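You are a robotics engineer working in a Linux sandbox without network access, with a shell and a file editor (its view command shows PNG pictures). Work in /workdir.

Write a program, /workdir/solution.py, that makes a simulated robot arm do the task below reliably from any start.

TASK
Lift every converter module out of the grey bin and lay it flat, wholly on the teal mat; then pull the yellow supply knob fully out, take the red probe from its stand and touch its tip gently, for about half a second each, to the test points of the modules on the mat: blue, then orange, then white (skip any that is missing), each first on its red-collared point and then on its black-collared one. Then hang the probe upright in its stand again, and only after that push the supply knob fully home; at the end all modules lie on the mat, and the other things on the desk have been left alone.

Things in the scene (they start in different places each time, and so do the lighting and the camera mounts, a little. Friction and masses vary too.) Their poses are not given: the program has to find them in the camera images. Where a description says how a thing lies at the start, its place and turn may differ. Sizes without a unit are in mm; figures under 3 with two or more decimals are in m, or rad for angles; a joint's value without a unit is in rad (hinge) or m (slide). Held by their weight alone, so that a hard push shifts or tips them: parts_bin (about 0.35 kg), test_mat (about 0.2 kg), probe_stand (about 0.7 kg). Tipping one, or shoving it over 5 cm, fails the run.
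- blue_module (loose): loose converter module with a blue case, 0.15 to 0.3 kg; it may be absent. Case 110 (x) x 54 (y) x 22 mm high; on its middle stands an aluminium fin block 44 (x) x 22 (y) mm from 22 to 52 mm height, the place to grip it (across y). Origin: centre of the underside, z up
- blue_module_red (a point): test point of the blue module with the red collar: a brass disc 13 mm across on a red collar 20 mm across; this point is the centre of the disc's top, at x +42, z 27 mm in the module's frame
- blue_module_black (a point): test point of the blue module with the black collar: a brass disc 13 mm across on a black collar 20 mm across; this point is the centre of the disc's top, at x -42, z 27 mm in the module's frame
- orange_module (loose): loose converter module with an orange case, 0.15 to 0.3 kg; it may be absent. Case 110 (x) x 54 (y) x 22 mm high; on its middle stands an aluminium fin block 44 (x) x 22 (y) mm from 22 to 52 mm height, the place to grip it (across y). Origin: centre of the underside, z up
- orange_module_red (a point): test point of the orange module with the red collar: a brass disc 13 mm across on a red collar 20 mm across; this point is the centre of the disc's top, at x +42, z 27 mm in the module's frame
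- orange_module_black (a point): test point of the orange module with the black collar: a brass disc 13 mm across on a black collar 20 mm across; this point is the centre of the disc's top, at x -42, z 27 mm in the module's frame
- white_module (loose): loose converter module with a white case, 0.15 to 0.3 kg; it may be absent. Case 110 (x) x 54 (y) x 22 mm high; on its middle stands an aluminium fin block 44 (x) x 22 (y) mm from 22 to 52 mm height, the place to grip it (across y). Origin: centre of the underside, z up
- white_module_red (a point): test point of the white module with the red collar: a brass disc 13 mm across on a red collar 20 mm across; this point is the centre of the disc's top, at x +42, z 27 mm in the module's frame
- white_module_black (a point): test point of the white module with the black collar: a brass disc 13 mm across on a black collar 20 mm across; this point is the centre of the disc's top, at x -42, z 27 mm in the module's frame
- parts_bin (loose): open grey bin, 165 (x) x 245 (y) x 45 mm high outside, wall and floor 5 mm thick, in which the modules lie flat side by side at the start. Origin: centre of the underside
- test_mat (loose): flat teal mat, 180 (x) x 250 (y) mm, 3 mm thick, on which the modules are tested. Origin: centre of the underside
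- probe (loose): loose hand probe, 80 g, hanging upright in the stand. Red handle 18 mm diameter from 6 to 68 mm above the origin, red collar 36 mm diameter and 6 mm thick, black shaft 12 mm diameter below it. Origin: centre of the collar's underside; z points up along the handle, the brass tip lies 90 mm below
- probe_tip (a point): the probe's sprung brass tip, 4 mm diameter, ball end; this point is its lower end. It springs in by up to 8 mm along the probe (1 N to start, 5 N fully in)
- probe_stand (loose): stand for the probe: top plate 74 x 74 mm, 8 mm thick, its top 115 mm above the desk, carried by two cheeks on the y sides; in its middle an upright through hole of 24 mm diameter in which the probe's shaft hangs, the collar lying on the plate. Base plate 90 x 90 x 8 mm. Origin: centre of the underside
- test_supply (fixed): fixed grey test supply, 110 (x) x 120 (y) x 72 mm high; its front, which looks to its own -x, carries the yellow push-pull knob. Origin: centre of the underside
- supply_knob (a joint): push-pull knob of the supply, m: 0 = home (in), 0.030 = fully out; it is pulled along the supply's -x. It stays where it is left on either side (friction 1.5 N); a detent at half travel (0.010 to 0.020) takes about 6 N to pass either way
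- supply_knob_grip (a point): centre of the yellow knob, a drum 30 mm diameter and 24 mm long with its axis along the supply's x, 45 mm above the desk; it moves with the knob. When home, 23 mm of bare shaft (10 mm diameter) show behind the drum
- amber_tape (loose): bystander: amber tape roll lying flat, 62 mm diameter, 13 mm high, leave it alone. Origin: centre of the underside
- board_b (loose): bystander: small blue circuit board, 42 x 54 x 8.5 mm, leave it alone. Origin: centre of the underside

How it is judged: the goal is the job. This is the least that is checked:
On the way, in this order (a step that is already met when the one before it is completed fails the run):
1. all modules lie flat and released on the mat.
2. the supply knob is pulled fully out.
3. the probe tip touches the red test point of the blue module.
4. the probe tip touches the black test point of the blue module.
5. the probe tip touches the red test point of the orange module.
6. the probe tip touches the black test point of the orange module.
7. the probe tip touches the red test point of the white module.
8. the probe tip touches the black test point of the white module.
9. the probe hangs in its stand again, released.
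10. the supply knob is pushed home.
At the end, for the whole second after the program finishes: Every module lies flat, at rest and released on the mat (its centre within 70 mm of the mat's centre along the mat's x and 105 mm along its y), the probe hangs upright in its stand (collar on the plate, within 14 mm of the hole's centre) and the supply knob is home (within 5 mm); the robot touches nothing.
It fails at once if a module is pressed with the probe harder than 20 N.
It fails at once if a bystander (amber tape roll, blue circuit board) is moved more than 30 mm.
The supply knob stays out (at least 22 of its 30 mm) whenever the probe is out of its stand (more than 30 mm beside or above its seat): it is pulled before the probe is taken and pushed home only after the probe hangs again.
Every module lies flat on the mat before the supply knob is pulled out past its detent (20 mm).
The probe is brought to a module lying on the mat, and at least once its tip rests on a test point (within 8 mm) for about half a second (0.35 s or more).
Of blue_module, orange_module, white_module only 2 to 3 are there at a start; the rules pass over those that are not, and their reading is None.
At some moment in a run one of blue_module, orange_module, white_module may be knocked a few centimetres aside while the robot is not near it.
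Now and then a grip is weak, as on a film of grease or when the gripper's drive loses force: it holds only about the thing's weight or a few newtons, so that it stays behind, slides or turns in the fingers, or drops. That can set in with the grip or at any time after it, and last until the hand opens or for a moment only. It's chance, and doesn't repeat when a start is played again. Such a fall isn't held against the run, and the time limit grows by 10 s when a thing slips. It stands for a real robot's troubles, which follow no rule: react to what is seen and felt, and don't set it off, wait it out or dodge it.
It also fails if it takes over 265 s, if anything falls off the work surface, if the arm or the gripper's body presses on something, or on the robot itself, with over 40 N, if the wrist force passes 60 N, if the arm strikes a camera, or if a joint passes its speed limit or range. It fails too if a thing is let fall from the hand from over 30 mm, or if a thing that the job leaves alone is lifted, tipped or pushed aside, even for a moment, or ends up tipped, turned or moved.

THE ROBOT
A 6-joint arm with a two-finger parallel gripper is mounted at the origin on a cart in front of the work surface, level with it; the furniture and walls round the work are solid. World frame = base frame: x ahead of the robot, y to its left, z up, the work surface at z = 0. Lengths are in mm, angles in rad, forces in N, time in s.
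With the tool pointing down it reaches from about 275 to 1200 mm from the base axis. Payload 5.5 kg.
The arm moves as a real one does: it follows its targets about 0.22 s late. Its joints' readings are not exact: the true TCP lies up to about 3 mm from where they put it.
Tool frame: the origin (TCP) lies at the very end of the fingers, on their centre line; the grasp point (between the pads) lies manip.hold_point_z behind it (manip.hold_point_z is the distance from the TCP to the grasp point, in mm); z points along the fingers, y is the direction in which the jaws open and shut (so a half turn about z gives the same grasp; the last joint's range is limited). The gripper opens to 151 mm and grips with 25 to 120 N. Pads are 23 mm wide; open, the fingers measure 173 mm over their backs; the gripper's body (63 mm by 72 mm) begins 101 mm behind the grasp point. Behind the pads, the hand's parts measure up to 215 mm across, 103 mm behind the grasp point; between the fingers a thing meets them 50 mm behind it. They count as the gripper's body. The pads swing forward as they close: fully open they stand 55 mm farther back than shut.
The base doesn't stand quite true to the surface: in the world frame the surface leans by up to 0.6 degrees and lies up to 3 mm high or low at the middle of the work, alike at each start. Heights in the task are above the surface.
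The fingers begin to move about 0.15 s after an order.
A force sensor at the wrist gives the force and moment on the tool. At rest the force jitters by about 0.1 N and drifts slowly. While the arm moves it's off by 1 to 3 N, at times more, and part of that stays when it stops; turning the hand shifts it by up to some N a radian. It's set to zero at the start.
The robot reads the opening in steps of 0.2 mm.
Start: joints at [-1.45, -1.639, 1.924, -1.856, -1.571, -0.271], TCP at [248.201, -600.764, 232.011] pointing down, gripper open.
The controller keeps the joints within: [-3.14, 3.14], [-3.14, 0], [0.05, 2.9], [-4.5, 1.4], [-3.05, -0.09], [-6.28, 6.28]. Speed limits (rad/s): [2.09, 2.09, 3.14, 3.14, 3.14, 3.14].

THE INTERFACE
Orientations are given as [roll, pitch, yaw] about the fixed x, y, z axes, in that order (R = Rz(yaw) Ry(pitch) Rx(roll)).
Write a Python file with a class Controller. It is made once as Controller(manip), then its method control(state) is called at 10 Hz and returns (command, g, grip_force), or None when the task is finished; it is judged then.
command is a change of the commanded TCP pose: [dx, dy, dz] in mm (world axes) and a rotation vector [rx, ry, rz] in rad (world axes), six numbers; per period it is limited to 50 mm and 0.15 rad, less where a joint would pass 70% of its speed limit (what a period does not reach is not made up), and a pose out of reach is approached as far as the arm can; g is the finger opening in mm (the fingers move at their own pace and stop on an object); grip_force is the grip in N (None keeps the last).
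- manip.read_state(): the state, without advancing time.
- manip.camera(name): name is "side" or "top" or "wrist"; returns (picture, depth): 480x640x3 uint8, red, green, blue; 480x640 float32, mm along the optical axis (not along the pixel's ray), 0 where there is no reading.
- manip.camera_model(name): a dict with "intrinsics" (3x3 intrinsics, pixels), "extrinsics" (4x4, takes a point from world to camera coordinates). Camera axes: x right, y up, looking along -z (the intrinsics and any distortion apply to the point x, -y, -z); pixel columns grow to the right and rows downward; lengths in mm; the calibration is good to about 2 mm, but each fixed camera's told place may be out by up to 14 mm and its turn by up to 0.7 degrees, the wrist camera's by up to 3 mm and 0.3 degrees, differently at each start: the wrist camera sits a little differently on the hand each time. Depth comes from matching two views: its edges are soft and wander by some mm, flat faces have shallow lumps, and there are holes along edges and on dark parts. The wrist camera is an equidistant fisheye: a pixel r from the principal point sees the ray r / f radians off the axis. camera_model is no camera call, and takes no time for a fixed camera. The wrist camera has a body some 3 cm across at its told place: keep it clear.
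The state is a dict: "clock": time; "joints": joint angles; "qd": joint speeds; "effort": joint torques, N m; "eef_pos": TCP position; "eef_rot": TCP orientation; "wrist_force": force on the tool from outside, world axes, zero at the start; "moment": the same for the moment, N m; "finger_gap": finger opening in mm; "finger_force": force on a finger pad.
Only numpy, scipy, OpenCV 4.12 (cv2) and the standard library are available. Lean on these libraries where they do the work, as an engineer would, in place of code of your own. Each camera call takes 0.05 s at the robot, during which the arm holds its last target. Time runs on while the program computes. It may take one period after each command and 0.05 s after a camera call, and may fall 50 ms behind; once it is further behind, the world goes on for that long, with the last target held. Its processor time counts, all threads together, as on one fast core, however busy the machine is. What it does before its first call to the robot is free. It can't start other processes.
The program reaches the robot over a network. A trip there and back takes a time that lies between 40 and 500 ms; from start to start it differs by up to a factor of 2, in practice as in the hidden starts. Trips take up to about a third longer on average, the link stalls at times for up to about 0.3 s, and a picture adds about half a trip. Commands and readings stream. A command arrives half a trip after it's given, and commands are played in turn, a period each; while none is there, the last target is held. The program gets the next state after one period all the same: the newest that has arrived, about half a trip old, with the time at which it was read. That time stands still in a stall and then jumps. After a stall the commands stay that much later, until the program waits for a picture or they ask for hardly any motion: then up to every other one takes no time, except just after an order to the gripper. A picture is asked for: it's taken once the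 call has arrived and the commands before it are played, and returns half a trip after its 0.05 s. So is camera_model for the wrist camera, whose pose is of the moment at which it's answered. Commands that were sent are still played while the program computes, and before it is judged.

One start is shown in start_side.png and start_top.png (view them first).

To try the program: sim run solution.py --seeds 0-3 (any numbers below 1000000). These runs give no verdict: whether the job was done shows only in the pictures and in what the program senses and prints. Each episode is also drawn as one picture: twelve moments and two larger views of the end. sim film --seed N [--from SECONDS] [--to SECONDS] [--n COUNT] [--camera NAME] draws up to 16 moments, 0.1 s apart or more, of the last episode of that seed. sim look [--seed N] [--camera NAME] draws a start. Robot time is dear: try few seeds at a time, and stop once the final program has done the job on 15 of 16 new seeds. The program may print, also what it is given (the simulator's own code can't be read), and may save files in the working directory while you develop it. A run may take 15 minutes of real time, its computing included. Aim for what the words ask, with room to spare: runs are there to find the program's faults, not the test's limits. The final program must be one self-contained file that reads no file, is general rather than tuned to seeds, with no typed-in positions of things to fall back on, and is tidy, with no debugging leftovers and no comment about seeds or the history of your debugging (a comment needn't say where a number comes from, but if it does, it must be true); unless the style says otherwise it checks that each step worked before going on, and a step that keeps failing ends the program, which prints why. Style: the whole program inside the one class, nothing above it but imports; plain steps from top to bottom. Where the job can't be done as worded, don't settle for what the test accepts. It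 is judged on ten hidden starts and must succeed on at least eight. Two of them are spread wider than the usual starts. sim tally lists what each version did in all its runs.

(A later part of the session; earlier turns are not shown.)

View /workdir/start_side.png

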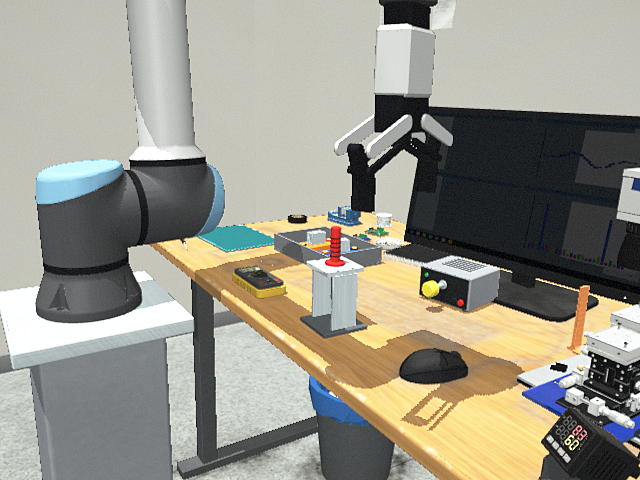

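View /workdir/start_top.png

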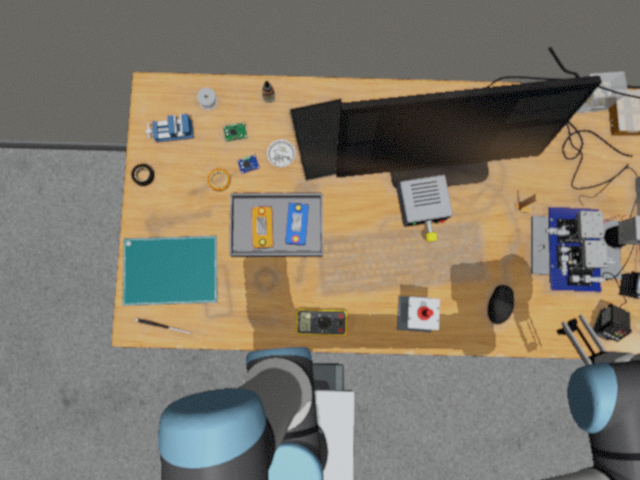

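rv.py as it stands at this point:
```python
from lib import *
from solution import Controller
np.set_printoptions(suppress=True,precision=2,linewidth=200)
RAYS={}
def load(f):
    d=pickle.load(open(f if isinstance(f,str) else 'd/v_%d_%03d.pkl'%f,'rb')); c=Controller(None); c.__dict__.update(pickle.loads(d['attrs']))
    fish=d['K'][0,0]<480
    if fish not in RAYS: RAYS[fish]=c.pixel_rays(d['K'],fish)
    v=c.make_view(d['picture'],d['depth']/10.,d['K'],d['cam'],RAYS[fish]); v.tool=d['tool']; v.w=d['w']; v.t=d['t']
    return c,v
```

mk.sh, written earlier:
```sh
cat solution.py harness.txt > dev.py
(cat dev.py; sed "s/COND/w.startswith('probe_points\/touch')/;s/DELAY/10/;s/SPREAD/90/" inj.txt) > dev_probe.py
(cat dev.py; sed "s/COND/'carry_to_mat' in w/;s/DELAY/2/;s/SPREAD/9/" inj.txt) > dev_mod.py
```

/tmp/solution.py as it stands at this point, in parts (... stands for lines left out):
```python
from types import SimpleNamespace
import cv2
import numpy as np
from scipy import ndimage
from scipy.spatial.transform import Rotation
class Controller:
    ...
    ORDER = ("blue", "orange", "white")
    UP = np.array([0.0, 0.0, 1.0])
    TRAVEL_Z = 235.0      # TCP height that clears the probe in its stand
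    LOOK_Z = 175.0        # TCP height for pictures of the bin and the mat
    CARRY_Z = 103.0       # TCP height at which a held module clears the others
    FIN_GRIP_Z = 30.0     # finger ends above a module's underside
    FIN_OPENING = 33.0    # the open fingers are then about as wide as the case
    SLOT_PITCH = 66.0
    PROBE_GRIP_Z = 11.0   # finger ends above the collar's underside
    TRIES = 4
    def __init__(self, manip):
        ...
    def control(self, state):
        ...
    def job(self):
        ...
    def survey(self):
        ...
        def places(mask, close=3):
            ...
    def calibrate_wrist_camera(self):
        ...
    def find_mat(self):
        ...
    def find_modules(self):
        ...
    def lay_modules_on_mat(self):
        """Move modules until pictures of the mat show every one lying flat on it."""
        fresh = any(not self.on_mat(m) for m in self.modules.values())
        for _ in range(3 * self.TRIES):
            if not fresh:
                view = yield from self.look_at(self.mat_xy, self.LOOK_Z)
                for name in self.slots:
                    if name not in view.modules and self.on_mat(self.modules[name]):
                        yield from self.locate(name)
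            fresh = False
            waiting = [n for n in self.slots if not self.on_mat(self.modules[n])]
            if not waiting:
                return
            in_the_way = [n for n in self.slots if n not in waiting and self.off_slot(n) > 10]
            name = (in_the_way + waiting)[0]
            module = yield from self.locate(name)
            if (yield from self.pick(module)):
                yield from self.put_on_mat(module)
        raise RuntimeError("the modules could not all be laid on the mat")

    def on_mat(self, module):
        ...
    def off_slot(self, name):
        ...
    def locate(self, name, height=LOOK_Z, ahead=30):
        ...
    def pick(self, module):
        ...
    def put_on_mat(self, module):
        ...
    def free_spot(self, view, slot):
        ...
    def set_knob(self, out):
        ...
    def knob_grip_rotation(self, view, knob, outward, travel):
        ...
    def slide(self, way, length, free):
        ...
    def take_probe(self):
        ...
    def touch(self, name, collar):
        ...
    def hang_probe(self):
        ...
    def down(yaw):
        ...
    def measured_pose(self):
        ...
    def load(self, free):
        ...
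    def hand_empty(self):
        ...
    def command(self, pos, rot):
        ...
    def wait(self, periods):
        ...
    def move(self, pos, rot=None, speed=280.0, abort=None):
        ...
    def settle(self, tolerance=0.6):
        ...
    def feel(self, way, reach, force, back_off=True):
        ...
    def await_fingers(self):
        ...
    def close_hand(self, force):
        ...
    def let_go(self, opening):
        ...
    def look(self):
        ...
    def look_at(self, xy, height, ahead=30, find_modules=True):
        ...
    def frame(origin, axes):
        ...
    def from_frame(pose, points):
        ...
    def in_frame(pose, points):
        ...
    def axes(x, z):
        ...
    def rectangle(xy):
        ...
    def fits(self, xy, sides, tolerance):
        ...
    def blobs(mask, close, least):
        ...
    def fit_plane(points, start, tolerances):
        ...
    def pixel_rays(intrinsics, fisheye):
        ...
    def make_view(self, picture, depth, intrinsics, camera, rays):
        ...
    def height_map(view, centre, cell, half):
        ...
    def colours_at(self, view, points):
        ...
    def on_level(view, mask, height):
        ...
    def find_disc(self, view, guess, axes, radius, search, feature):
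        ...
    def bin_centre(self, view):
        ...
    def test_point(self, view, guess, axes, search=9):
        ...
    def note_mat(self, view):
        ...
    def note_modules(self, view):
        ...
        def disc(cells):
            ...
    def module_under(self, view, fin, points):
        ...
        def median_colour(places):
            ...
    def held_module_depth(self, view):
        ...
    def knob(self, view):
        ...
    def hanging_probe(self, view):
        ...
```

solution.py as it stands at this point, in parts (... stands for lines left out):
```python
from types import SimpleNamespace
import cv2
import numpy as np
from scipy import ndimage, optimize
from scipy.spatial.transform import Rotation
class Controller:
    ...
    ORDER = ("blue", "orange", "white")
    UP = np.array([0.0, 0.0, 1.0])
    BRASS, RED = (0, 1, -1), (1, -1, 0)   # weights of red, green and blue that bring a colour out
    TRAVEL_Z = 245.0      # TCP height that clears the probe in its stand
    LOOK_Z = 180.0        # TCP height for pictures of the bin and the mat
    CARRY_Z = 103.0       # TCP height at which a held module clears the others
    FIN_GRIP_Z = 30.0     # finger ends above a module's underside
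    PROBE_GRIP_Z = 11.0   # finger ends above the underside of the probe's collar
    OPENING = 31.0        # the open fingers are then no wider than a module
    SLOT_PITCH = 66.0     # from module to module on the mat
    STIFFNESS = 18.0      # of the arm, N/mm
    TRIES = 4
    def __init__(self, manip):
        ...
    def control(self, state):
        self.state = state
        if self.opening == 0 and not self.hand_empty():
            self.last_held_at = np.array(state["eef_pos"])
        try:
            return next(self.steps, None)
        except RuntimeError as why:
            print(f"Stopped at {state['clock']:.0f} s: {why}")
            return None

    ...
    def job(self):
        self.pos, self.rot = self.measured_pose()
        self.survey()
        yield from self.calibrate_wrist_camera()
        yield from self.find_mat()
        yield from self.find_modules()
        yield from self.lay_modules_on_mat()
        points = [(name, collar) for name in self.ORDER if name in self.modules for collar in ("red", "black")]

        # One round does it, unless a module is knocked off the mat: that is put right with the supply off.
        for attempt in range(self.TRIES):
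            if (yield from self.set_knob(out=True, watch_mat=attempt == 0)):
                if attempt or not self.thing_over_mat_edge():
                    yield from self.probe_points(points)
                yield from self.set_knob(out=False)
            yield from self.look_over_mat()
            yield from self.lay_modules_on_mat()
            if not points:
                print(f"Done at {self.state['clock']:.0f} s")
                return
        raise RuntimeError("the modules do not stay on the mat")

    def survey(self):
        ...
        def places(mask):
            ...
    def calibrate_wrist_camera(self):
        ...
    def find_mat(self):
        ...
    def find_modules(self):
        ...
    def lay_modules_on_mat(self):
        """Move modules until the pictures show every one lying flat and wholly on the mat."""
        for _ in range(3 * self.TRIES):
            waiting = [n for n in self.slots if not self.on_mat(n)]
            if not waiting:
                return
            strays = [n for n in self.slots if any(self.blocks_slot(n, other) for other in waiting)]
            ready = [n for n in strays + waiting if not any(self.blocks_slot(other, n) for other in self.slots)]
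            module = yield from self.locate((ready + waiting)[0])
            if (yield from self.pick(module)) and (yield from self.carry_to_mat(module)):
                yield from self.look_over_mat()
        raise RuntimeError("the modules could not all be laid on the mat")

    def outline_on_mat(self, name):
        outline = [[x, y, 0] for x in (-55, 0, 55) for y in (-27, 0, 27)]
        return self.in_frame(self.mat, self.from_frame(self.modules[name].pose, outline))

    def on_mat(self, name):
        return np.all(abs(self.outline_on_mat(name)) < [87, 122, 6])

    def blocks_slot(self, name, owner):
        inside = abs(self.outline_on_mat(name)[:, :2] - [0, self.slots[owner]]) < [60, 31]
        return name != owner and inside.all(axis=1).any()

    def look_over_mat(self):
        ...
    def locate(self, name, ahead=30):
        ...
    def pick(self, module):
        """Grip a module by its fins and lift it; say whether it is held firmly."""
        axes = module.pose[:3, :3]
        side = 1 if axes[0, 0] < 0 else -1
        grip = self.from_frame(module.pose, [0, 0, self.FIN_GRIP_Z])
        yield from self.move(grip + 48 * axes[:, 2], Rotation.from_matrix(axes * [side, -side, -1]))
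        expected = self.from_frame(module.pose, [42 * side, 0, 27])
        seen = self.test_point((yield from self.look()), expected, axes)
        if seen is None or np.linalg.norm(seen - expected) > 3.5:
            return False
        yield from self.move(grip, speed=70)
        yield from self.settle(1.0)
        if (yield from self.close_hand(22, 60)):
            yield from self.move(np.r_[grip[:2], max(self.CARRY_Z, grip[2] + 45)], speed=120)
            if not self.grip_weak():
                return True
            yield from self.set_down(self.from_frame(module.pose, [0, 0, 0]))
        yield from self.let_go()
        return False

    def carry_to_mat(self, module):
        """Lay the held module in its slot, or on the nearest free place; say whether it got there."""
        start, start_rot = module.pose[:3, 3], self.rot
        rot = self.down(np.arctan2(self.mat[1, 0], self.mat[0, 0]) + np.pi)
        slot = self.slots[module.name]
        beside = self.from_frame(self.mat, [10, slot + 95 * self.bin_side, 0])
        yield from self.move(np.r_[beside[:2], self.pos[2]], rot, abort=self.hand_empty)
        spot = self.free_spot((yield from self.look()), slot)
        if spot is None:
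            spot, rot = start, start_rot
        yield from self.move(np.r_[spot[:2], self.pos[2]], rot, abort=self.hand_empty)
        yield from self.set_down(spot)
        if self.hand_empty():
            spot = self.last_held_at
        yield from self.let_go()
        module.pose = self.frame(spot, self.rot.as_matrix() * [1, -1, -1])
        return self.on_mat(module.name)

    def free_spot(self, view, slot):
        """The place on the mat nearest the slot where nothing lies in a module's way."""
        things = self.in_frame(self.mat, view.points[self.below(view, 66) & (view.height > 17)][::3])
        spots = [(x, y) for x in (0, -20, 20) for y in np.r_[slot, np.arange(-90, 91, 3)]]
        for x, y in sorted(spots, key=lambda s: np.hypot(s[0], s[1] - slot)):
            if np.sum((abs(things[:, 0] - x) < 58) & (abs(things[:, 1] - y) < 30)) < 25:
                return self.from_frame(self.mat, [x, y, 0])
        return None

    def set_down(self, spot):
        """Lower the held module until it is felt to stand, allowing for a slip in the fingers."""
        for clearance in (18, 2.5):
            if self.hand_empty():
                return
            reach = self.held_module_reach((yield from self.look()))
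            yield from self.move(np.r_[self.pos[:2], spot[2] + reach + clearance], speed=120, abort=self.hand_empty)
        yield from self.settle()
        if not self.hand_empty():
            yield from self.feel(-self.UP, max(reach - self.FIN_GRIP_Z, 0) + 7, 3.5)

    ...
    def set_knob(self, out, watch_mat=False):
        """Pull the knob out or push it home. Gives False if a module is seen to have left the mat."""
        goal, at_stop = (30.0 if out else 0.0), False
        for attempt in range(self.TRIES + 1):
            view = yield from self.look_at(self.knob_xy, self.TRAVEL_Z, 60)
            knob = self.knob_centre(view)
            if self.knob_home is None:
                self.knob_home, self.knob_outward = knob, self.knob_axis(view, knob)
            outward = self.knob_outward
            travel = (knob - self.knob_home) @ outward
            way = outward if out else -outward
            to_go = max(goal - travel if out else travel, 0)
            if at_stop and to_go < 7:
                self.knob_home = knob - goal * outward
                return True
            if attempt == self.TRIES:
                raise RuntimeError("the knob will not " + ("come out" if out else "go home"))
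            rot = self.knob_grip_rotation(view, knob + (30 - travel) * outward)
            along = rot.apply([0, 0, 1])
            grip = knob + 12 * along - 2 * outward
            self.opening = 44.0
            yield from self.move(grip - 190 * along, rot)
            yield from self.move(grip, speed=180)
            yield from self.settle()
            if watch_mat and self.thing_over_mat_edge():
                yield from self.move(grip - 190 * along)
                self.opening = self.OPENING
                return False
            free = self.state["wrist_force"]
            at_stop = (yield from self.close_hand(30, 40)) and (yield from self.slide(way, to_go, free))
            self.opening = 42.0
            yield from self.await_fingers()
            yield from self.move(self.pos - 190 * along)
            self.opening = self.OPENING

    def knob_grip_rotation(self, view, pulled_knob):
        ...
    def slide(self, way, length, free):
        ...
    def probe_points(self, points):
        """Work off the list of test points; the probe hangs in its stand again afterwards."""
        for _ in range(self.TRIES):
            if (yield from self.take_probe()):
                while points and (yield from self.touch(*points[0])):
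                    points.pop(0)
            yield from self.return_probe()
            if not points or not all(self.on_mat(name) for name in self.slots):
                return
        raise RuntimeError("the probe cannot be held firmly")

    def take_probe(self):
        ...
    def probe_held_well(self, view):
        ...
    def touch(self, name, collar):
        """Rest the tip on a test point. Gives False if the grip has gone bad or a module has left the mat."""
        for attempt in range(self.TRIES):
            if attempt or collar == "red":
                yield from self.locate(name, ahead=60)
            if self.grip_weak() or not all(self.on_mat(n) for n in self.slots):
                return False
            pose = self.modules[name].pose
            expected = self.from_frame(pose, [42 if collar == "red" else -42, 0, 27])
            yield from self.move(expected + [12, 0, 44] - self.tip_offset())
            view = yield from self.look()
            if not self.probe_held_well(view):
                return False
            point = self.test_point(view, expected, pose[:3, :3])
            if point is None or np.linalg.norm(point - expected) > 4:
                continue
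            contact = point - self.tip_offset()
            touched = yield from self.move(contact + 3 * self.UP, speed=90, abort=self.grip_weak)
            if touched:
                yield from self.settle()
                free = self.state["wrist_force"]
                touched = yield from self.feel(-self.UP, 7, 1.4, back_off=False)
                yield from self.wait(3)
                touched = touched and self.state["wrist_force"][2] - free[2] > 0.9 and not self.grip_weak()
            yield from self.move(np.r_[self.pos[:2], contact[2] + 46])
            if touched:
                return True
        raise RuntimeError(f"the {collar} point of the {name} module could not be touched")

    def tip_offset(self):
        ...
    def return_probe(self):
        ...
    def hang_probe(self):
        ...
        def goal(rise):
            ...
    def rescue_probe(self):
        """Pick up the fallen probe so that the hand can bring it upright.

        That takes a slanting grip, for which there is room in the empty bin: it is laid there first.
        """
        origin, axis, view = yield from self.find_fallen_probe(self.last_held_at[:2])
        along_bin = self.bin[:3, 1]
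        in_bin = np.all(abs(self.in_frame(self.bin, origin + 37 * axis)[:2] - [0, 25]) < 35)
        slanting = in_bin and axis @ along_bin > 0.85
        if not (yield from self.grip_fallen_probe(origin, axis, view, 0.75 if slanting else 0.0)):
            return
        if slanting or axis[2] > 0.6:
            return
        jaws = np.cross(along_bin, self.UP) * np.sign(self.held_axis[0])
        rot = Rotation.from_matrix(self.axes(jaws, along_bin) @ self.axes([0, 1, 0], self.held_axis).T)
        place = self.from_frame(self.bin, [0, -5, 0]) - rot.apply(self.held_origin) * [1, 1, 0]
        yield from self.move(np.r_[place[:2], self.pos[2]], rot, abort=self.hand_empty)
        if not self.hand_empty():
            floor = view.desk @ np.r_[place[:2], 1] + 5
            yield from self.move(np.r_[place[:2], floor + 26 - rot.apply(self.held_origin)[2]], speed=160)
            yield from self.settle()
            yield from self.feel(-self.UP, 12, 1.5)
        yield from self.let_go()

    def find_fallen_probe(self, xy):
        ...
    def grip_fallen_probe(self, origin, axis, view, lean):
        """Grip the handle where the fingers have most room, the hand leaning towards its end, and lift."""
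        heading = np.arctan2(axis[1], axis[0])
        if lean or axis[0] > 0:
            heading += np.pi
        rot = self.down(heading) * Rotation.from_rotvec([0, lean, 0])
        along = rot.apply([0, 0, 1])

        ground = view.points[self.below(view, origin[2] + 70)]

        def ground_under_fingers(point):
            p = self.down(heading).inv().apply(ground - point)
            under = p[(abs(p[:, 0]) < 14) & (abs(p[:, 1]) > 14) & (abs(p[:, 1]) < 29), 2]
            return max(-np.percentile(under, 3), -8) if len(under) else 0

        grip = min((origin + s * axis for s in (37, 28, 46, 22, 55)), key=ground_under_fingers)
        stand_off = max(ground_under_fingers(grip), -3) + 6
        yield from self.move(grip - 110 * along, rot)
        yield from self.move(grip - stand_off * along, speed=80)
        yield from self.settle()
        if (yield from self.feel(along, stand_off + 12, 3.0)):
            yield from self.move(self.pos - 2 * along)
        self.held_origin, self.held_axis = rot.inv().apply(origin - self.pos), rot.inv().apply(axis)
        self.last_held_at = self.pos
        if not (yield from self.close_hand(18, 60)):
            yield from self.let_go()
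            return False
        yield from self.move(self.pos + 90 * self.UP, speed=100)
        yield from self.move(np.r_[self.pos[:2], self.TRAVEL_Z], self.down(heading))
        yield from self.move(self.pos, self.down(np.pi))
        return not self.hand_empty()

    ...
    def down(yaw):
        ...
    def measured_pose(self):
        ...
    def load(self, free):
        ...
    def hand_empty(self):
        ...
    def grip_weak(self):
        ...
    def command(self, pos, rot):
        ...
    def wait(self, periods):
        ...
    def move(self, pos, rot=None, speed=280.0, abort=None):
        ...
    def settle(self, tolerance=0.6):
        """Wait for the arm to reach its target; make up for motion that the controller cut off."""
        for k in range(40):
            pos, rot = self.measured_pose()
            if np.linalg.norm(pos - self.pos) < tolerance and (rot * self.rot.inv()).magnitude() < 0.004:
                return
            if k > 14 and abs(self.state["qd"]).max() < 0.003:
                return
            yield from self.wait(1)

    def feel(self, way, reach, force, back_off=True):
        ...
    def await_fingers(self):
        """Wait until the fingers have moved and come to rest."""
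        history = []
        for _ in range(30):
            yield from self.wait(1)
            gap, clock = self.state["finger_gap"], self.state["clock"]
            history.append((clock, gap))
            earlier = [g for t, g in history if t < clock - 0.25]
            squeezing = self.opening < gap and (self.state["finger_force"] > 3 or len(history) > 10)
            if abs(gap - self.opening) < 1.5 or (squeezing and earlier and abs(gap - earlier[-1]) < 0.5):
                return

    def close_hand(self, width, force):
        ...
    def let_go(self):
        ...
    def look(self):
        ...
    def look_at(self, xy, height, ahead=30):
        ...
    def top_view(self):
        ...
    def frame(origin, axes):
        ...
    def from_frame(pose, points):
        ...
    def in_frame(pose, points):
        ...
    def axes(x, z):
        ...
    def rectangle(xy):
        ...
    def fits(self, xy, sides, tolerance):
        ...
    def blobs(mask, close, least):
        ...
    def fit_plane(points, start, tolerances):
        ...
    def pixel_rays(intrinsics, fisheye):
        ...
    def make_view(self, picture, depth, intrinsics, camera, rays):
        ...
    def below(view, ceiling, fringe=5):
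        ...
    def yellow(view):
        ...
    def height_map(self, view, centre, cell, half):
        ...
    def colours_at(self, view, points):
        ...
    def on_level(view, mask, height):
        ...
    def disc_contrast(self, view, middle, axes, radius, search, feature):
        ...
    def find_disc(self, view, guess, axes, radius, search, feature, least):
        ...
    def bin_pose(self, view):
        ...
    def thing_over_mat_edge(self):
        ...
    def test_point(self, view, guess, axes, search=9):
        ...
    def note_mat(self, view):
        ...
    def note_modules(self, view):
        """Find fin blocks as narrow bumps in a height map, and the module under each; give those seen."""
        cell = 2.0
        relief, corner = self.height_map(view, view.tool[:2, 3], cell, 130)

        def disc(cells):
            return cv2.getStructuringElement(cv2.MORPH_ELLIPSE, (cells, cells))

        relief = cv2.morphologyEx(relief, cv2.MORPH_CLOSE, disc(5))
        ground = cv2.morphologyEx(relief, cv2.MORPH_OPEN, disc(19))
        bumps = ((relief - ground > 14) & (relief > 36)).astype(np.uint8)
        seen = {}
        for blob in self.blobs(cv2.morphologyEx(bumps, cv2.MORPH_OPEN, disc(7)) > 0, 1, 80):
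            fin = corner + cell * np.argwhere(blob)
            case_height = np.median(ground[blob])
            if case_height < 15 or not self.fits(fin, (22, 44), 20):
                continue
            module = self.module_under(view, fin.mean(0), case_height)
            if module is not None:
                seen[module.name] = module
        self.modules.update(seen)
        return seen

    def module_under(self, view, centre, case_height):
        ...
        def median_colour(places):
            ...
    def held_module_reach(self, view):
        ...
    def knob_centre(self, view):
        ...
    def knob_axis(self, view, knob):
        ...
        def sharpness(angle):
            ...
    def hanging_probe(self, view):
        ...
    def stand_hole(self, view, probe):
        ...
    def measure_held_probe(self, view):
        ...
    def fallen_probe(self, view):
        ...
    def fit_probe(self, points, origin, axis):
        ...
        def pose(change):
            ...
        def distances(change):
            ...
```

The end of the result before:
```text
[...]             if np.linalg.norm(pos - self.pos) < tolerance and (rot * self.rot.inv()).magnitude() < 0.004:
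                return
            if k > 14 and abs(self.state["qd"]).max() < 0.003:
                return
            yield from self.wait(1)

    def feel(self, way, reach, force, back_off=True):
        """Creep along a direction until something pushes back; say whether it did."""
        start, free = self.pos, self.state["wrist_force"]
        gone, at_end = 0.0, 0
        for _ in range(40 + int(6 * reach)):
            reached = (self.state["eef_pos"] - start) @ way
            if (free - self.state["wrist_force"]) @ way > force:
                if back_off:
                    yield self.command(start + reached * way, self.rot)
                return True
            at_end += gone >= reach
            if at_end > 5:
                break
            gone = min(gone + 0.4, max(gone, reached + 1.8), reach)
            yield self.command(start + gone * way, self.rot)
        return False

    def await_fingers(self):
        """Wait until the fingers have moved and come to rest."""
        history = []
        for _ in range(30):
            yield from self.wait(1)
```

```bash
cd /workdir; python3 - <<'E'
exec(open('ed.py').read())
rep('''            print(f"Stopped at {state['clock']:.0f} s: {why}")
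            return None
''','''            self.report(f"stopped: {why}")
            return None

    def report(self, message):
        print(f"{self.state['clock']:5.1f} s  {message}")
''')
rep('''print(f"Done at {self.state['clock']:.0f} s")''','''self.report("done: the modules lie on the mat, the probe hangs and the knob is home")''')
rep("for clearance in (18, 2.5):","for clearance in (26, 2.5):")
rep('''        yield from self.settle()
        if not self.hand_empty():
            yield from self.feel(-self.UP, max(reach''','''        if reach > self.FIN_GRIP_Z + 4:
            self.report("the module has slipped in the fingers")
        yield from self.settle()
        if not self.hand_empty():
            yield from self.feel(-self.UP, max(reach''')
rep('''            yield from self.set_down(self.from_frame(module.pose, [0, 0, 0]))
''','''            yield from self.set_down(module.pose[:3, 3])
        self.report(f"the grip on the {module.name} module has failed")
''')
rep('''            spot = self.last_held_at
''','''            self.report(f"the {module.name} module has fallen")
            spot = self.last_held_at
''')
rep('''        self.modules.update(seen)
''','''        for name in seen.keys() & self.modules.keys():
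            shift = np.linalg.norm(seen[name].pose[:2, 3] - self.modules[name].pose[:2, 3])
            if shift > 15:
                self.report(f"the {name} module has moved by {shift:.0f} mm")
        self.modules.update(seen)
''')
rep('''            self.opening = 42.0
''','''            if not at_stop:
                self.report("the knob's stop was not felt")
            self.opening = 42.0
''')
rep('''                return
        raise RuntimeError("the probe cannot be held firmly")''','''                return
            self.report("taking a fresh grip on the probe")
        name, collar = points[0]
        raise RuntimeError(f"the {collar} point of the {name} module could not be touched")''')
rep('''        """Rest the tip on a test point. Gives False if the grip has gone bad or a module has left the mat."""
        for attempt in range(self.TRIES):''','''        """Rest the tip on a test point; say whether it was felt there, with all modules on the mat."""
        for attempt in range(2):''')
rep('''                return True
        raise RuntimeError(f"the {collar} point of the {name} module could not be touched")

    def tip_offset''','''                return True
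        return False

    def tip_offset''')
rep("self.feel(-self.UP, 7, 1.4, back_off=False)","self.feel(-self.UP, 8, 1.4, back_off=False)")
rep('''        origin, axis, view = yield from self.find_fallen_probe(self.last_held_at[:2])
''','''        self.report("picking up the probe")
        origin, axis, view = yield from self.find_fallen_probe(self.last_held_at[:2])
''')
rep('''        along = rot.apply([0, 0, 1])

        ground =''','''        along = rot.apply([0, 0, 1])
        ground =''')
cut("        for k in range(40):\n            pos, rot","    def feel(",'''        for k in range(50):
            pos, rot = self.measured_pose()
            distance, angle = np.linalg.norm(pos - self.pos), (rot * self.rot.inv()).magnitude()
            if distance < tolerance and angle < 0.004:
                return
            if k > 14 and abs(self.state["qd"]).max() < 0.003:
                if distance < 4 and angle < 0.015:
                    return
                target = self.pos, self.rot
                self.pos, self.rot = pos, rot
                yield from self.move(*target)
                yield from self.wait(5)
            yield from self.wait(1)
        raise RuntimeError("the arm does not reach its target")

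''')
rep("range(50):","range(30):")
save()
E
python3 - <<'E'
from rv import *
for f in sorted(glob.glob('d/v_*.pkl')+glob.glob('old/v_*.pkl')):
    d=pickle.load(open(f,'rb'))
    if d['K'][0,0]>480 and d['t']<1:
        c,v=load(f); c.top_view=lambda:v; c.survey()
        m=v.valid&(np.linalg.norm(v.points[...,:2]-c.mat_xy,axis=2)<70)
        print('\n',f[-13:-8],'mat',np.percentile(v.hsv[m][:,:2],[2,98],axis=0).T.round().tolist(),'red px',(v.red&v.valid&(v.height>90)&(v.height<200)).sum(),end=' ')
    elif 'take_probe/look_at' in d['w']:
        c,v=load(f); m=v.valid&(abs(v.height-183)<2)&(np.linalg.norm(v.points[...,:2]-c.stand_xy,axis=2)<7); print('cap',np.median(v.hsv[m],axis=0),end=' ')
    elif d['w'].startswith('look_over_mat/look_at'):
        c,v=load(f)
        for n,m in c.note_modules(v).items():
            col=np.median(c.colours_at(v,c.from_frame(m.pose,[[x,y,22] for x in(-44,-38,-32,32,38,44) for y in(-20,-16,16,20)])[None])[0],axis=0)
            con=[c.disc_contrast(v,c.from_frame(m.pose,[e,0,27]),m.pose[:3,:3],6.5,2,c.BRASS)[1].max() for e in(42,-42)]
            print(n[0],'r/b %.2f h%d c%.3f'%(col[0]/col[2],cv2.cvtColor(np.uint8([[col]]),cv2.COLOR_RGB2HSV)[0,0,0],min(con)),end=' | ')
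E
sed -n '560,800p' solution.py
```

```text

 _1848 mat [[89.0, 91.0], [100.0, 117.0]] red px 110 cap [  1. 197. 134.] w r/b 0.98 h113 c0.129 | b r/b 0.28 h110 c0.121 | 
 60027 mat [[89.0, 90.0], [157.0, 167.0]] red px 143 cap [  1. 194. 216.] o r/b 3.43 h11 c0.102 | w r/b 1.06 h19 c0.112 | 
 68550 mat [[90.0, 92.0], [152.0, 161.0]] red px 149 cap [  1. 165. 200.] o r/b 2.91 h11 c0.091 | w r/b 1.00 h30 c0.106 | 
 70581 mat [[88.0, 89.0], [128.0, 143.0]] red px 144 b r/b 0.35 h109 c0.134 | cap [  1. 191. 159.] o r/b 2.95 h15 c0.117 | b r/b 0.35 h109 c0.133 | 
 74033 mat [[91.0, 92.0], [123.0, 133.0]] red px 134 cap [  1. 162. 196.] w r/b 1.06 h19 c0.098 | o r/b 2.95 h10 c0.077 | 
 74466 mat [[89.0, 90.0], [136.0, 151.0]] red px 132 cap [  1. 181. 220.] b r/b 0.33 h109 c0.127 | w r/b 0.98 h108 c0.124 | 
 _7609 mat [[91.0, 92.0], [130.0, 143.0]] red px 154 cap [  1. 192. 132.] o r/b 3.35 h11 c0.096 | b r/b 0.31 h110 c0.113 | w r/b 1.03 h25 c0.105 | 
 82388 mat [[90.0, 91.0], [151.0, 163.0]] red px 125 cap [  1. 170. 237.] w r/b 1.04 h12 c0.113 | o r/b 3.10 h11 c0.088 | b r/b 0.35 h110 c0.116 | 
 21631 mat [[89.0, 91.0], [140.0, 162.0]] red px 168 cap [  1. 175. 225.] w r/b 1.12 h15 c0.090 | b r/b 0.37 h110 c0.096 | 
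 25066 mat [[90.0, 91.0], [143.0, 155.0]] red px 149 b r/b 0.28 h110 c0.111 | o r/b 2.99 h12 c0.102 | w r/b 1.05 h9 c0.112 | cap [  1. 192. 175.] b r/b 0.28 h110 c0.112 | o r/b 2.95 h12 c0.102 | w r/b 1.05 h10 c0.112 | 
 74033 mat [[91.0, 92.0], [123.0, 133.0]] red px 134 
 _7609 mat [[91.0, 92.0], [130.0, 143.0]] red px 154 cap [  1. 192. 132.] o r/b 3.33 h11 c0.095 | b r/b 0.31 h110 c0.113 | w r/b 1.04 h21 c0.105 | 
 84981 mat [[87.0, 88.0], [125.0, 130.0]] red px 136 
 87192 mat [[87.0, 90.0], [94.0, 140.0]] red px 127 cap [  1. 173. 221.] o r/b 2.70 h15 c0.111 | cap [  1. 173. 221.] o r/b 2.77 h15 c0.111 | w r/b 1.11 h23 c0.090 | 
 93696 mat [[89.0, 90.0], [156.0, 165.0]] red px 143 cap [  1. 193. 217.] 
 _9716 mat [[89.0, 90.0], [159.0, 172.0]] red px 131 cap [  1. 194. 204.] o r/b 3.45 h11 c0.101 | b r/b 0.27 h110 c0.116 | w r/b 1.09 h20 c0.107 |         gone, at_end = 0.0, 0
        for _ in range(40 + int(6 * reach)):
            reached = (self.state["eef_pos"] - start) @ way
            if (free - self.state["wrist_force"]) @ way > force:
                if back_off:
                    yield self.command(start + reached * way, self.rot)
                return True
            at_end += gone >= reach
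            if at_end > 5:
                break
            gone = min(gone + 0.4, max(gone, reached + 1.8), reach)
            yield self.command(start + gone * way, self.rot)
        return False

    def await_fingers(self):
        """Wait until the fingers have moved and come to rest."""
        history = []
        for _ in range(30):
            yield from self.wait(1)
            gap, clock = self.state["finger_gap"], self.state["clock"]
            history.append((clock, gap))
            earlier = [g for t, g in history if t < clock - 0.25]
            squeezing = self.opening < gap and (self.state["finger_force"] > 3 or len(history) > 10)
            if abs(gap - self.opening) < 1.5 or (squeezing and earlier and abs(gap - earlier[-1]) < 0.5):
                return

    def close_hand(self, width, force):
        """Close softly on a thing; say whether the fingers hold it firmly."""
        self.grip_force = force
        while self.opening > width - 5:
            self.opening -= 3.5
            yield from self.wait(1)
        self.opening = 0.0
        yield from self.await_fingers()
        return -9 < self.state["finger_gap"] - width < 3 and not self.grip_weak()

    def let_go(self):
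        """Open the hand and raise it clear of what it held."""
        self.opening = self.OPENING
        yield from self.await_fingers()
        yield from self.move(self.pos - self.rot.apply([0, 0, 45]))

    def look(self):
        """Take a wrist picture with the arm at rest."""
        yield from self.settle()
        picture, depth = self.manip.camera("wrist")
        tool = self.frame(self.pos, self.rot.as_matrix())
        view = self.make_view(picture, depth, self.intrinsics, tool @ self.mount, self.rays)
        view.tool = tool
        yield from self.wait(1)
        return view

    def look_at(self, xy, height, ahead=30):
        """Go to where the wrist camera sees a place past the fingers, and take a picture."""
        goal = np.array([xy[0] + ahead, xy[1], height])
        behind = self.backdrop[abs(self.backdrop[:, 1] - goal[1]) < 100, 0]
        if len(behind) > 20:
            goal[0] = min(goal[0], np.percentile(behind, 2) - 65)
        path = np.linspace(self.pos[:2], goal[:2], 30)
        reaches_stand = np.linalg.norm(path - self.stand_xy, axis=1).min() < 110
        clear = max(height, self.TRAVEL_Z) if reaches_stand else height - 60
        if self.pos[2] < clear - 5:
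            yield from self.move(np.r_[self.pos[:2], clear])
        if goal[2] < clear - 5:
            yield from self.move(np.r_[goal[:2], clear], self.down(np.pi))
        yield from self.move(goal, self.down(np.pi))
        return (yield from self.look())

    def top_view(self):
        model = self.manip.camera_model("top")
        picture, depth = self.manip.camera("top")
        rays = self.pixel_rays(model["intrinsics"], fisheye=False)
        return self.make_view(picture, depth, model["intrinsics"], np.linalg.inv(model["extrinsics"]), rays)

    # ------------------------------------------------------------------ geometry and pictures

    @staticmethod
    def frame(origin, axes):
        pose = np.eye(4)
        pose[:3, :3], pose[:3, 3] = axes, origin
        return pose

    @staticmethod
    def from_frame(pose, points):
        return np.asarray(points, float) @ pose[:3, :3].T + pose[:3, 3]

    @staticmethod
    def in_frame(pose, points):
        return (points - pose[:3, 3]) @ pose[:3, :3]

    @staticmethod
    def axes(x, z):
        """Right-handed axes with the given z, and x as near the given one as that allows."""
        z = z / np.linalg.norm(z)
        y = np.cross(z, x)
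        y /= np.linalg.norm(y)
        return np.column_stack([np.cross(y, z), y, z])

    @staticmethod
    def rectangle(xy):
        """Centre, sides (short, long) and direction of the long side of the enclosing rectangle."""
        centre, sides, degrees = cv2.minAreaRect(np.ascontiguousarray(xy, np.float32))
        angle = np.radians(degrees + (90 if sides[0] < sides[1] else 0))
        return np.array(centre), np.sort(sides), np.array([np.cos(angle), np.sin(angle), 0.0])

    def fits(self, xy, sides, tolerance):
        return len(xy) > 5 and abs(self.rectangle(xy)[1] - sides).max() < tolerance

    @staticmethod
    def blobs(mask, close, least):
        """The connected parts of a mask, largest first; gaps up to `close` pixels are bridged."""
        joined = cv2.morphologyEx(mask.astype(np.uint8), cv2.MORPH_CLOSE, np.ones((close, close), np.uint8))
        _, labels, sizes, _ = cv2.connectedComponentsWithStats(joined)
        areas = sizes[1:, cv2.CC_STAT_AREA]
        return [(labels == i + 1) & mask for i in np.argsort(-areas)[:12] if areas[i] >= least]

    @staticmethod
    def fit_plane(points, start, tolerances):
        """Coefficients of z = ax + by + c, refitted to the points within shrinking tolerances."""
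        rows = np.c_[points[:, :2], np.ones(len(points))]
        plane = np.array(start, float)
        for tolerance in tolerances:
            near = abs(rows @ plane - points[:, 2]) < tolerance
            if near.sum() > 10:
                plane = np.linalg.lstsq(rows[near], points[near, 2], rcond=None)[0]
        return plane

    @staticmethod
    def pixel_rays(intrinsics, fisheye):
        rows, columns = np.mgrid[:480, :640]
        x = (columns - intrinsics[0, 2]) / intrinsics[0, 0]
        y = (rows - intrinsics[1, 2]) / intrinsics[1, 1]
        radius = np.hypot(x, y) + 1e-9
        stretch = np.tan(radius) / radius if fisheye else 1.0
        return np.stack([x * stretch, -y * stretch, -np.ones_like(x)], axis=2)

    def make_view(self, picture, depth, intrinsics, camera, rays):
        """A picture with each pixel's world point and its height above the desk."""
        points = self.from_frame(camera, rays * depth[..., None])
        hsv = cv2.cvtColor(cv2.blur(picture, (3, 3)), cv2.COLOR_RGB2HSV)
        teal = cv2.inRange(hsv, (72, 45, 20), (100, 255, 255)) > 0
        red = ((hsv[..., 0] < 7) | (hsv[..., 0] > 170)) & (hsv[..., 1] > 115)
        valid = (depth > 0) & (points[..., 2] > -50)
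        low = points[::3, ::3][(valid & ~teal & (points[..., 2] < 35))[::3, ::3]]
        desk = self.fit_plane(low, [0, 0, np.percentile(low[:, 2], 40)], (12, 6, 4, 2.5, 2))
        height = points[..., 2] - points[..., :2] @ desk[:2] - desk[2]
        return SimpleNamespace(picture=picture, hsv=hsv, teal=teal, red=red, points=points, valid=valid,
                               desk=desk, height=height, camera=camera, rays=rays, intrinsics=intrinsics)

    @staticmethod
    def below(view, ceiling, fringe=5):
        """The pixels below a height, without the false depths that fringe the things above it."""
        above = (view.valid & (view.height > ceiling)).astype(np.uint8)
        return view.valid & (cv2.dilate(above, np.ones((2 * fringe + 1,) * 2, np.uint8)) == 0)

    @staticmethod
    def yellow(view):
        """The pixels that are yellower than the wood of the desk is in this light."""
        colours = cv2.blur(view.picture, (3, 3)).astype(np.float32)
        yellowness = colours @ np.float32([-1, 2, -1]) / (colours.sum(axis=2) + 30)
        warm = (view.hsv[..., 0] < 40) & (view.hsv[..., 1] > 80)
        wood = np.median(yellowness[warm & view.valid & (view.height < 5)])
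        return warm & (yellowness > wood + 0.035)

    def height_map(self, view, centre, cell, half):
        """Heights of the low things on a square grid, and its corner; gaps take their lowest neighbour."""
        usable = self.below(view, 115)
        corner = centre - cell * half
        index = np.round((view.points[usable][:, :2] - corner) / cell).astype(int)
        inside = np.all((index >= 0) & (index < 2 * half), axis=1)
        relief = np.full((2 * half, 2 * half), -np.inf, np.float32)
        np.maximum.at(relief, tuple(index[inside].T), view.height[usable][inside].astype(np.float32))
        relief[np.isinf(relief)] = np.inf
        for size in (3, 7, 15):
            relief = np.where(np.isinf(relief), ndimage.minimum_filter(relief, size), relief)
        relief[np.isinf(relief)] = 0
        return relief, corner

    def colours_at(self, view, points):
        """The wrist picture's colours at a grid of world points."""
        p = self.in_frame(view.camera, points)
        radius = np.hypot(p[..., 0], p[..., 1]) + 1e-9
        scale = view.intrinsics[0, 0] * np.arctan2(radius, -p[..., 2]) / radius
        columns = (view.intrinsics[0, 2] + scale * p[..., 0]).astype(np.float32)
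        rows = (view.intrinsics[1, 2] - scale * p[..., 1]).astype(np.float32)
        return cv2.remap(view.picture, columns, rows, cv2.INTER_LINEAR).astype(np.float32)

    @staticmethod
    def on_level(view, mask, height):
        """Where the rays of the masked pixels meet the plane at a height above the desk."""
        rays, eye = view.rays[mask] @ view.camera[:3, :3].T, view.camera[:3, 3]
        normal = np.r_[-view.desk[:2], 1]
        return eye + rays * ((view.desk[2] + height - eye @ normal) / (rays @ normal))[:, None]

    def disc_contrast(self, view, middle, axes, radius, search, feature):
        """For each place in a plane, by how much a disc there exceeds its rim in a colour feature."""
        step, rim = 0.5, 3.0
        half, reach = int((radius + rim) / step), int(search / step)
        grid = step * np.stack(np.meshgrid(*2 * [np.arange(-half - reach, half + reach + 1)]), axis=2)
        places = middle + grid @ axes[:, :2].T
        colours = self.colours_at(view, places)
        image = np.maximum(colours @ np.float32(feature), 0) / (colours.sum(axis=2) + 30)
        distance = np.linalg.norm(grid[reach:-reach, reach:-reach], axis=2)
        inside = (distance < radius) & (distance > radius - 2 * rim)
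        outside = (distance >= radius) & (distance < radius + rim)
        kernel = (inside / inside.sum() - outside / outside.sum()).astype(np.float32)
        return places[half:-half, half:-half], cv2.matchTemplate(image, kernel, cv2.TM_CCORR)

    def find_disc(self, view, guess, axes, radius, search, feature, least):
        places, contrast = self.disc_contrast(view, guess, axes, radius, search, feature)
        best = np.unravel_index(contrast.argmax(), contrast.shape)
        return places[best] if contrast[best] > least else None

    # ------------------------------------------------------------------ recognising things

    def bin_pose(self, view):
        """Match the bin's raised rim, with low ground round it, against the height map."""
        cell = 4.0
        relief, corner = self.height_map(view, self.mat_xy, cell, 170)
        relief = np.clip(relief, 0, 20)
        x, y = cell * np.mgrid[-44:45, -44:45]
        matches = []
        for angle in np.radians(np.arange(-90, 90, 4)):
            cos, sin = np.cos(angle), np.sin(angle)
            beyond = np.maximum(abs(cos * x + sin * y) - 80, abs(cos * y - sin * x) - 120)
            rim, ground = abs(beyond) < 4, abs(beyond - 18) < 4
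            _, score, _, best = cv2.minMaxLoc(cv2.filter2D(relief, -1, rim / rim.sum() - ground / ground.sum()))
            matches.append((score, best, cos, sin))
        score, (column, row), cos, sin = max(matches)
        if score < 8:
            raise RuntimeError("the top camera does not show the bin")
        return self.frame(np.r_[corner + cell * np.array([row, column]), 0], self.axes([cos, sin, 0], self.UP))

    def thing_over_mat_edge(self):
        """Whether the top camera shows something new and module-high just outside the mat."""
        view, first = self.top_view(), self.first_top_view
        before = ndimage.maximum_filter(np.where(first.valid, first.height, 0), 5)
        risen = ndimage.binary_opening(self.below(view, 75, 9) & (view.height - before > 10))
        p = self.in_frame(self.mat, view.points[risen] - self.top_error)
        beyond = np.max(abs(p[:, :2]) - [90, 125], axis=1)
        return np.sum((beyond > -3) & (beyond < 50)) > 25
```

```bash
cd /workdir; sim run solution.py --seeds 1000-1007
```

```text
seed 1000: ran (176.71 s, 0.18 s of it while the program computed)
  peaks (forces smoothed over 0.04 s; joint_speed as a share of its limit): {'wrist_N': 23.18, 'joint_speed': 0.37}
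  printed:
     55.5 s  the grip on the orange module has failed
     61.7 s  the grip on the orange module has failed
     79.5 s  the blue module has moved by 25 mm
     79.5 s  the white module has moved by 17 mm
    102.5 s  taking a fresh grip on the probe
    175.3 s  done: the modules lie on the mat, the probe hangs and the knob is home
seed 1001: ran (187.55 s, 0.17 s of it while the program computed)
  peaks (forces smoothed over 0.04 s; joint_speed as a share of its limit): {'wrist_N': 12.5, 'joint_speed': 0.37}
  printed:
     52.6 s  the grip on the white module has failed
     75.1 s  the grip on the white module has failed
    186.2 s  stopped: the modules could not all be laid on the mat
seed 1002: stopped at 265.01 s: out of time (265.01 s, 0.22 s of it while the program computed)
  peaks (forces smoothed over 0.04 s; joint_speed as a share of its limit): {'wrist_N': 22.51, 'joint_speed': 0.37}
  printed:
     69.9 s  taking a fresh grip on the probe
     80.5 s  the orange module has moved by 61 mm
seed 1003: ran (117.55 s, 0.21 s of it while the program computed)
  peaks (forces smoothed over 0.04 s; joint_speed as a share of its limit): {'wrist_N': 15.69, 'joint_speed': 0.47}
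  printed:
    116.2 s  done: the modules lie on the mat, the probe hangs and the knob is home
seed 1004: ran (117.33 s, 0.18 s of it while the program computed)
  peaks (forces smoothed over 0.04 s; joint_speed as a share of its limit): {'wrist_N': 19.01, 'joint_speed': 0.37}
  printed:
    116.0 s  done: the modules lie on the mat, the probe hangs and the knob is home
seed 1005: ran (145.04 s, 0.17 s of it while the program computed)
  peaks (forces smoothed over 0.04 s; joint_speed as a share of its limit): {'wrist_N': 17.83, 'joint_speed': 0.37}
  printed:
    143.7 s  done: the modules lie on the mat, the probe hangs and the knob is home
seed 1006: ran (170.8 s, 0.18 s of it while the program computed)
  peaks (forces smoothed over 0.04 s; joint_speed as a share of its limit): {'wrist_N': 26.29, 'joint_speed': 0.37}
  printed:
     30.5 s  the orange module has moved by 53 mm
    169.4 s  done: the modules lie on the mat, the probe hangs and the knob is home
seed 1007: ran (159.74 s, 0.24 s of it while the program computed)
  peaks (forces smoothed over 0.04 s; joint_speed as a share of its limit): {'wrist_N': 18.84, 'joint_speed': 0.37}
  printed:
     31.6 s  the blue module has moved by 18 mm
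     53.1 s  the grip on the blue module has failed
    158.4 s  done: the modules lie on the mat, the probe hangs and the knob is home
seed 1000 drawn, picture: /workdir/pics/film_55_1000.png
seed 1001 drawn, picture: /workdir/pics/film_55_1001.png
seed 1002 drawn, picture: /workdir/pics/film_55_1002.png
seed 1003 drawn, picture: /workdir/pics/film_55_1003.png
seed 1004 drawn, picture: /workdir/pics/film_55_1004.png
seed 1005 drawn, picture: /workdir/pics/film_55_1005.png
seed 1006 drawn, picture: /workdir/pics/film_55_1006.png
seed 1007 drawn, picture: /workdir/pics/film_55_1007.png
8 run
```

```bash
cd /workdir; cp pics/film_55_1001.png a.png; cp pics/film_55_1002.png b.png; sim film --seed 1001 --from 40 --to 85 --n 16 --camera wrist;  sim film --seed 1002 --from 76 --to 136 --n 16 --camera wrist
```

View /workdir/a.png

View /workdir/b.png

```text
picture: /workdir/pics/part_2_1001.png
picture: /workdir/pics/part_3_1002.png
```

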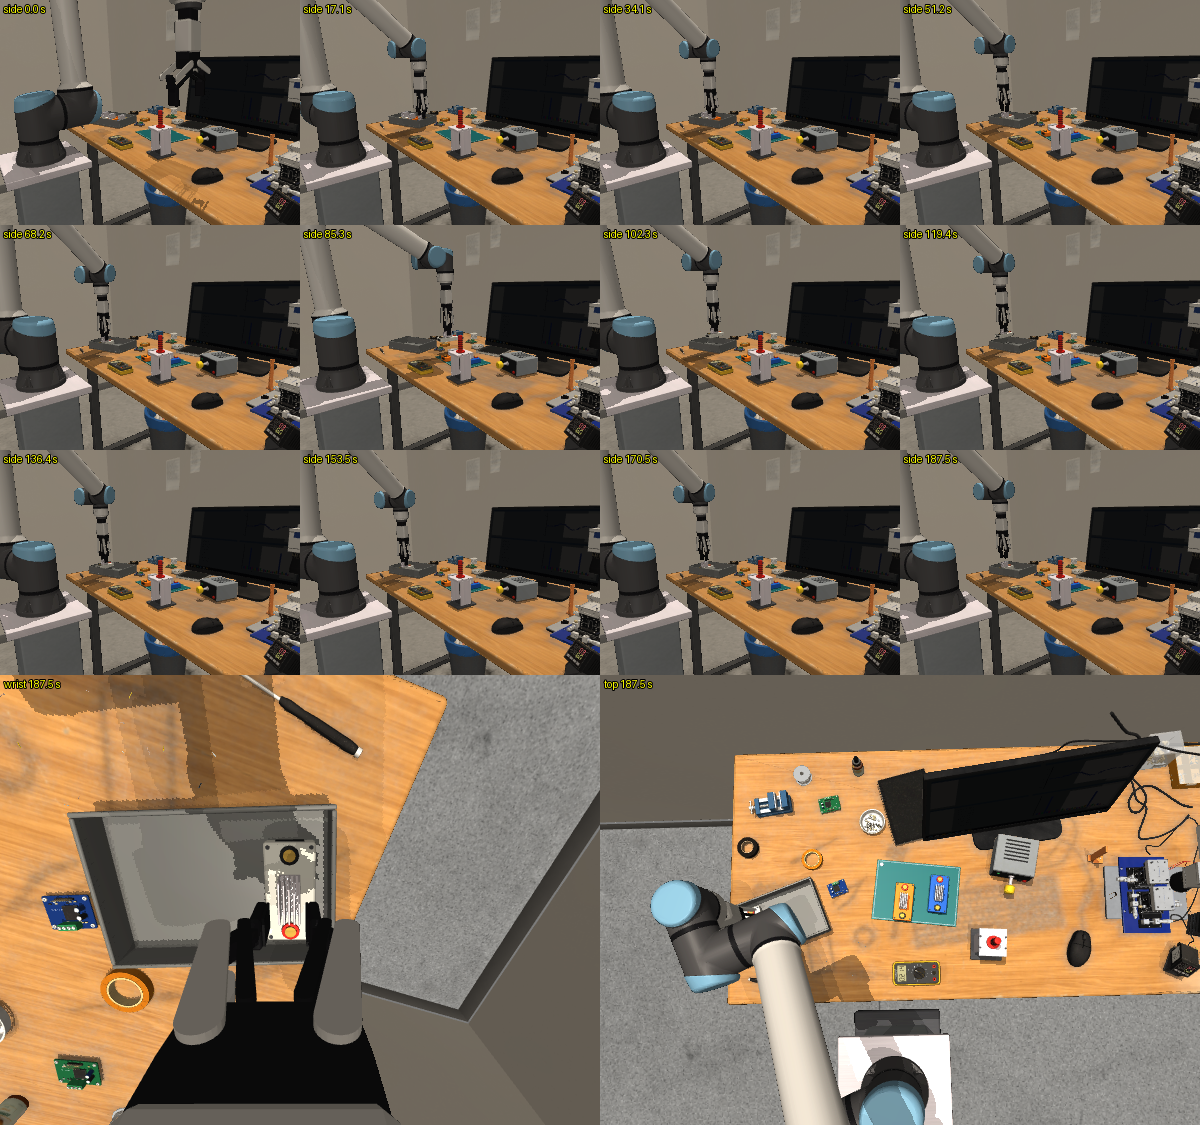

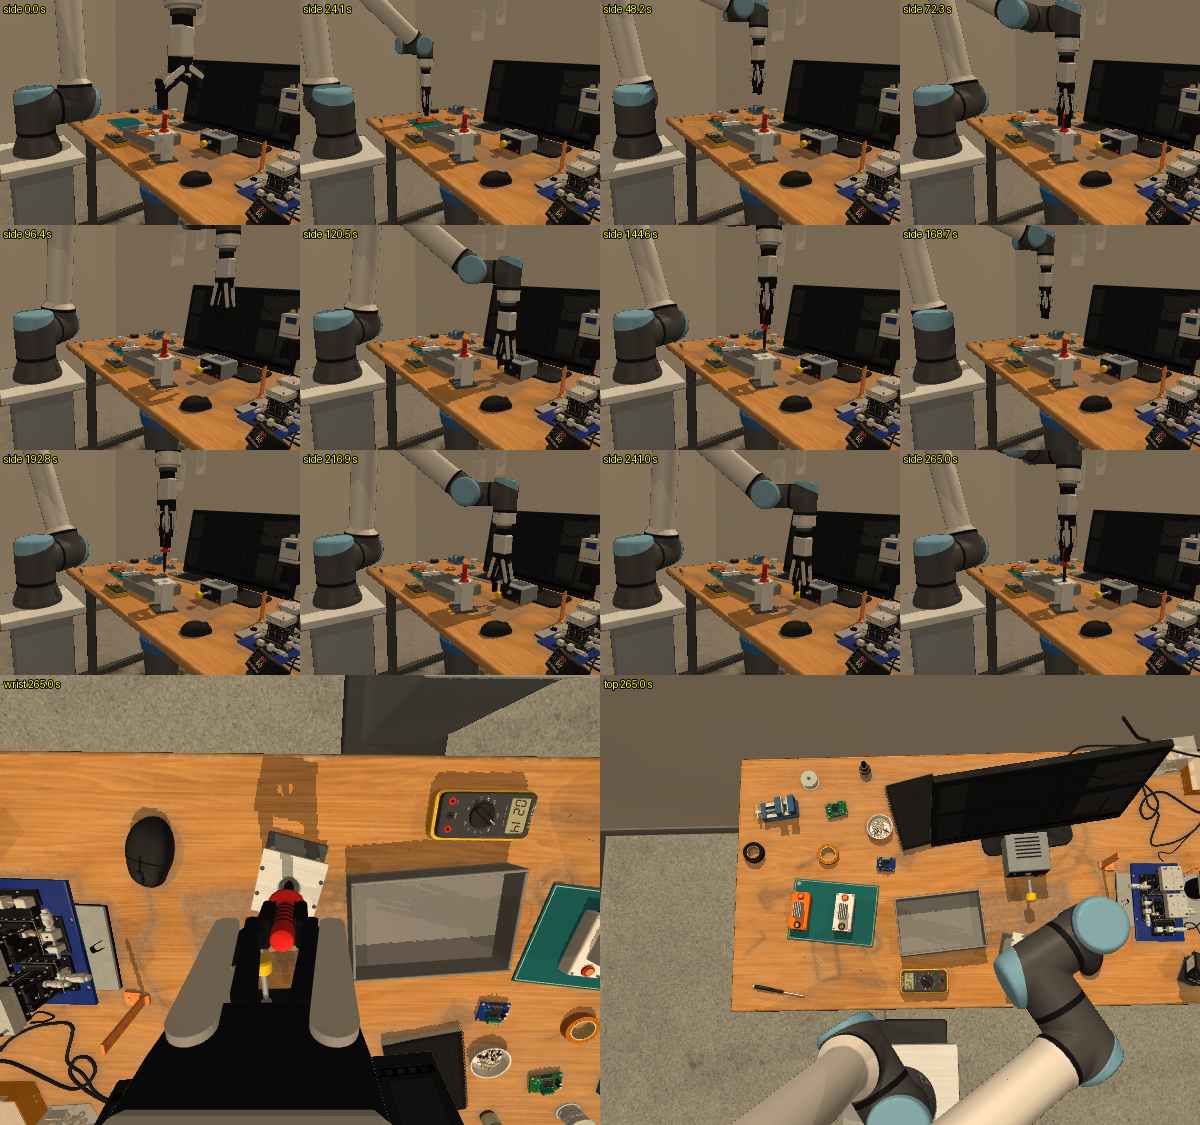

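```bash
cd /workdir; python3 - <<'E'
exec(open('ed.py').read())
rep('''            if (yield from self.pick(module)) and (yield from self.carry_to_mat(module)):
''','''            if (yield from self.pick(module)):
                yield from self.carry_to_mat(module)
''')
rep('''or on the nearest free place; say whether it got there."""''','''or on the nearest free place; without one, put it back."""''')
rep("        return self.on_mat(module.name)\n","")
rep("waiting = [n for n in self.slots if not self.on_mat(n)]","waiting = [n for n in self.slots if not self.on_mat(n, margin=6)]")
rep('''    def on_mat(self, name):
        return np.all(abs(self.outline_on_mat(name)) < [87, 122, 6])''','''    def on_mat(self, name, margin=0):
        return np.all(abs(self.outline_on_mat(name)) < [90 - margin, 125 - margin, 8 - margin / 3])''')
rep("np.arange(-90, 91, 3)]]","np.arange(-87, 88, 3)]]")
rep("< [60, 31]","< [62, 33]")
save()
E
sed -i 's/8 - margin \/ 3\]/6]/' solution.py; grep -n "def on_mat" -A2 solution.py; sh mk.sh; sim run dev.py --seeds 1001,1002 | tee out.txt
```

```text
167:    def on_mat(self, name, margin=0):
168-        return np.all(abs(self.outline_on_mat(name)) < [90 - margin, 125 - margin, 6])
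169-
seed 1001: ran (179.54 s, 0.47 s of it while the program computed)
  peaks (forces smoothed over 0.04 s; joint_speed as a share of its limit): {'wrist_N': 23.11, 'joint_speed': 0.37}
  printed:
    id 96243
     41.2 s  the module has slipped in the fingers
     60.6 s  the module has slipped in the fingers
     66.9 s  the orange module has moved by 47 mm
    178.2 s  done: the modules lie on the mat, the probe hangs and the knob is home
seed 1002: ran (142.92 s, 0.17 s of it while the program computed)
  peaks (forces smoothed over 0.04 s; joint_speed as a share of its limit): {'wrist_N': 20.48, 'joint_speed': 0.37}
  printed:
    id 37945
     74.0 s  the orange module has moved by 61 mm
    141.6 s  done: the modules lie on the mat, the probe hangs and the knob is home
seed 1001 drawn, picture: /workdir/pics/film_57_1001.png
seed 1002 drawn, picture: /workdir/pics/film_57_1002.png
2 run
```

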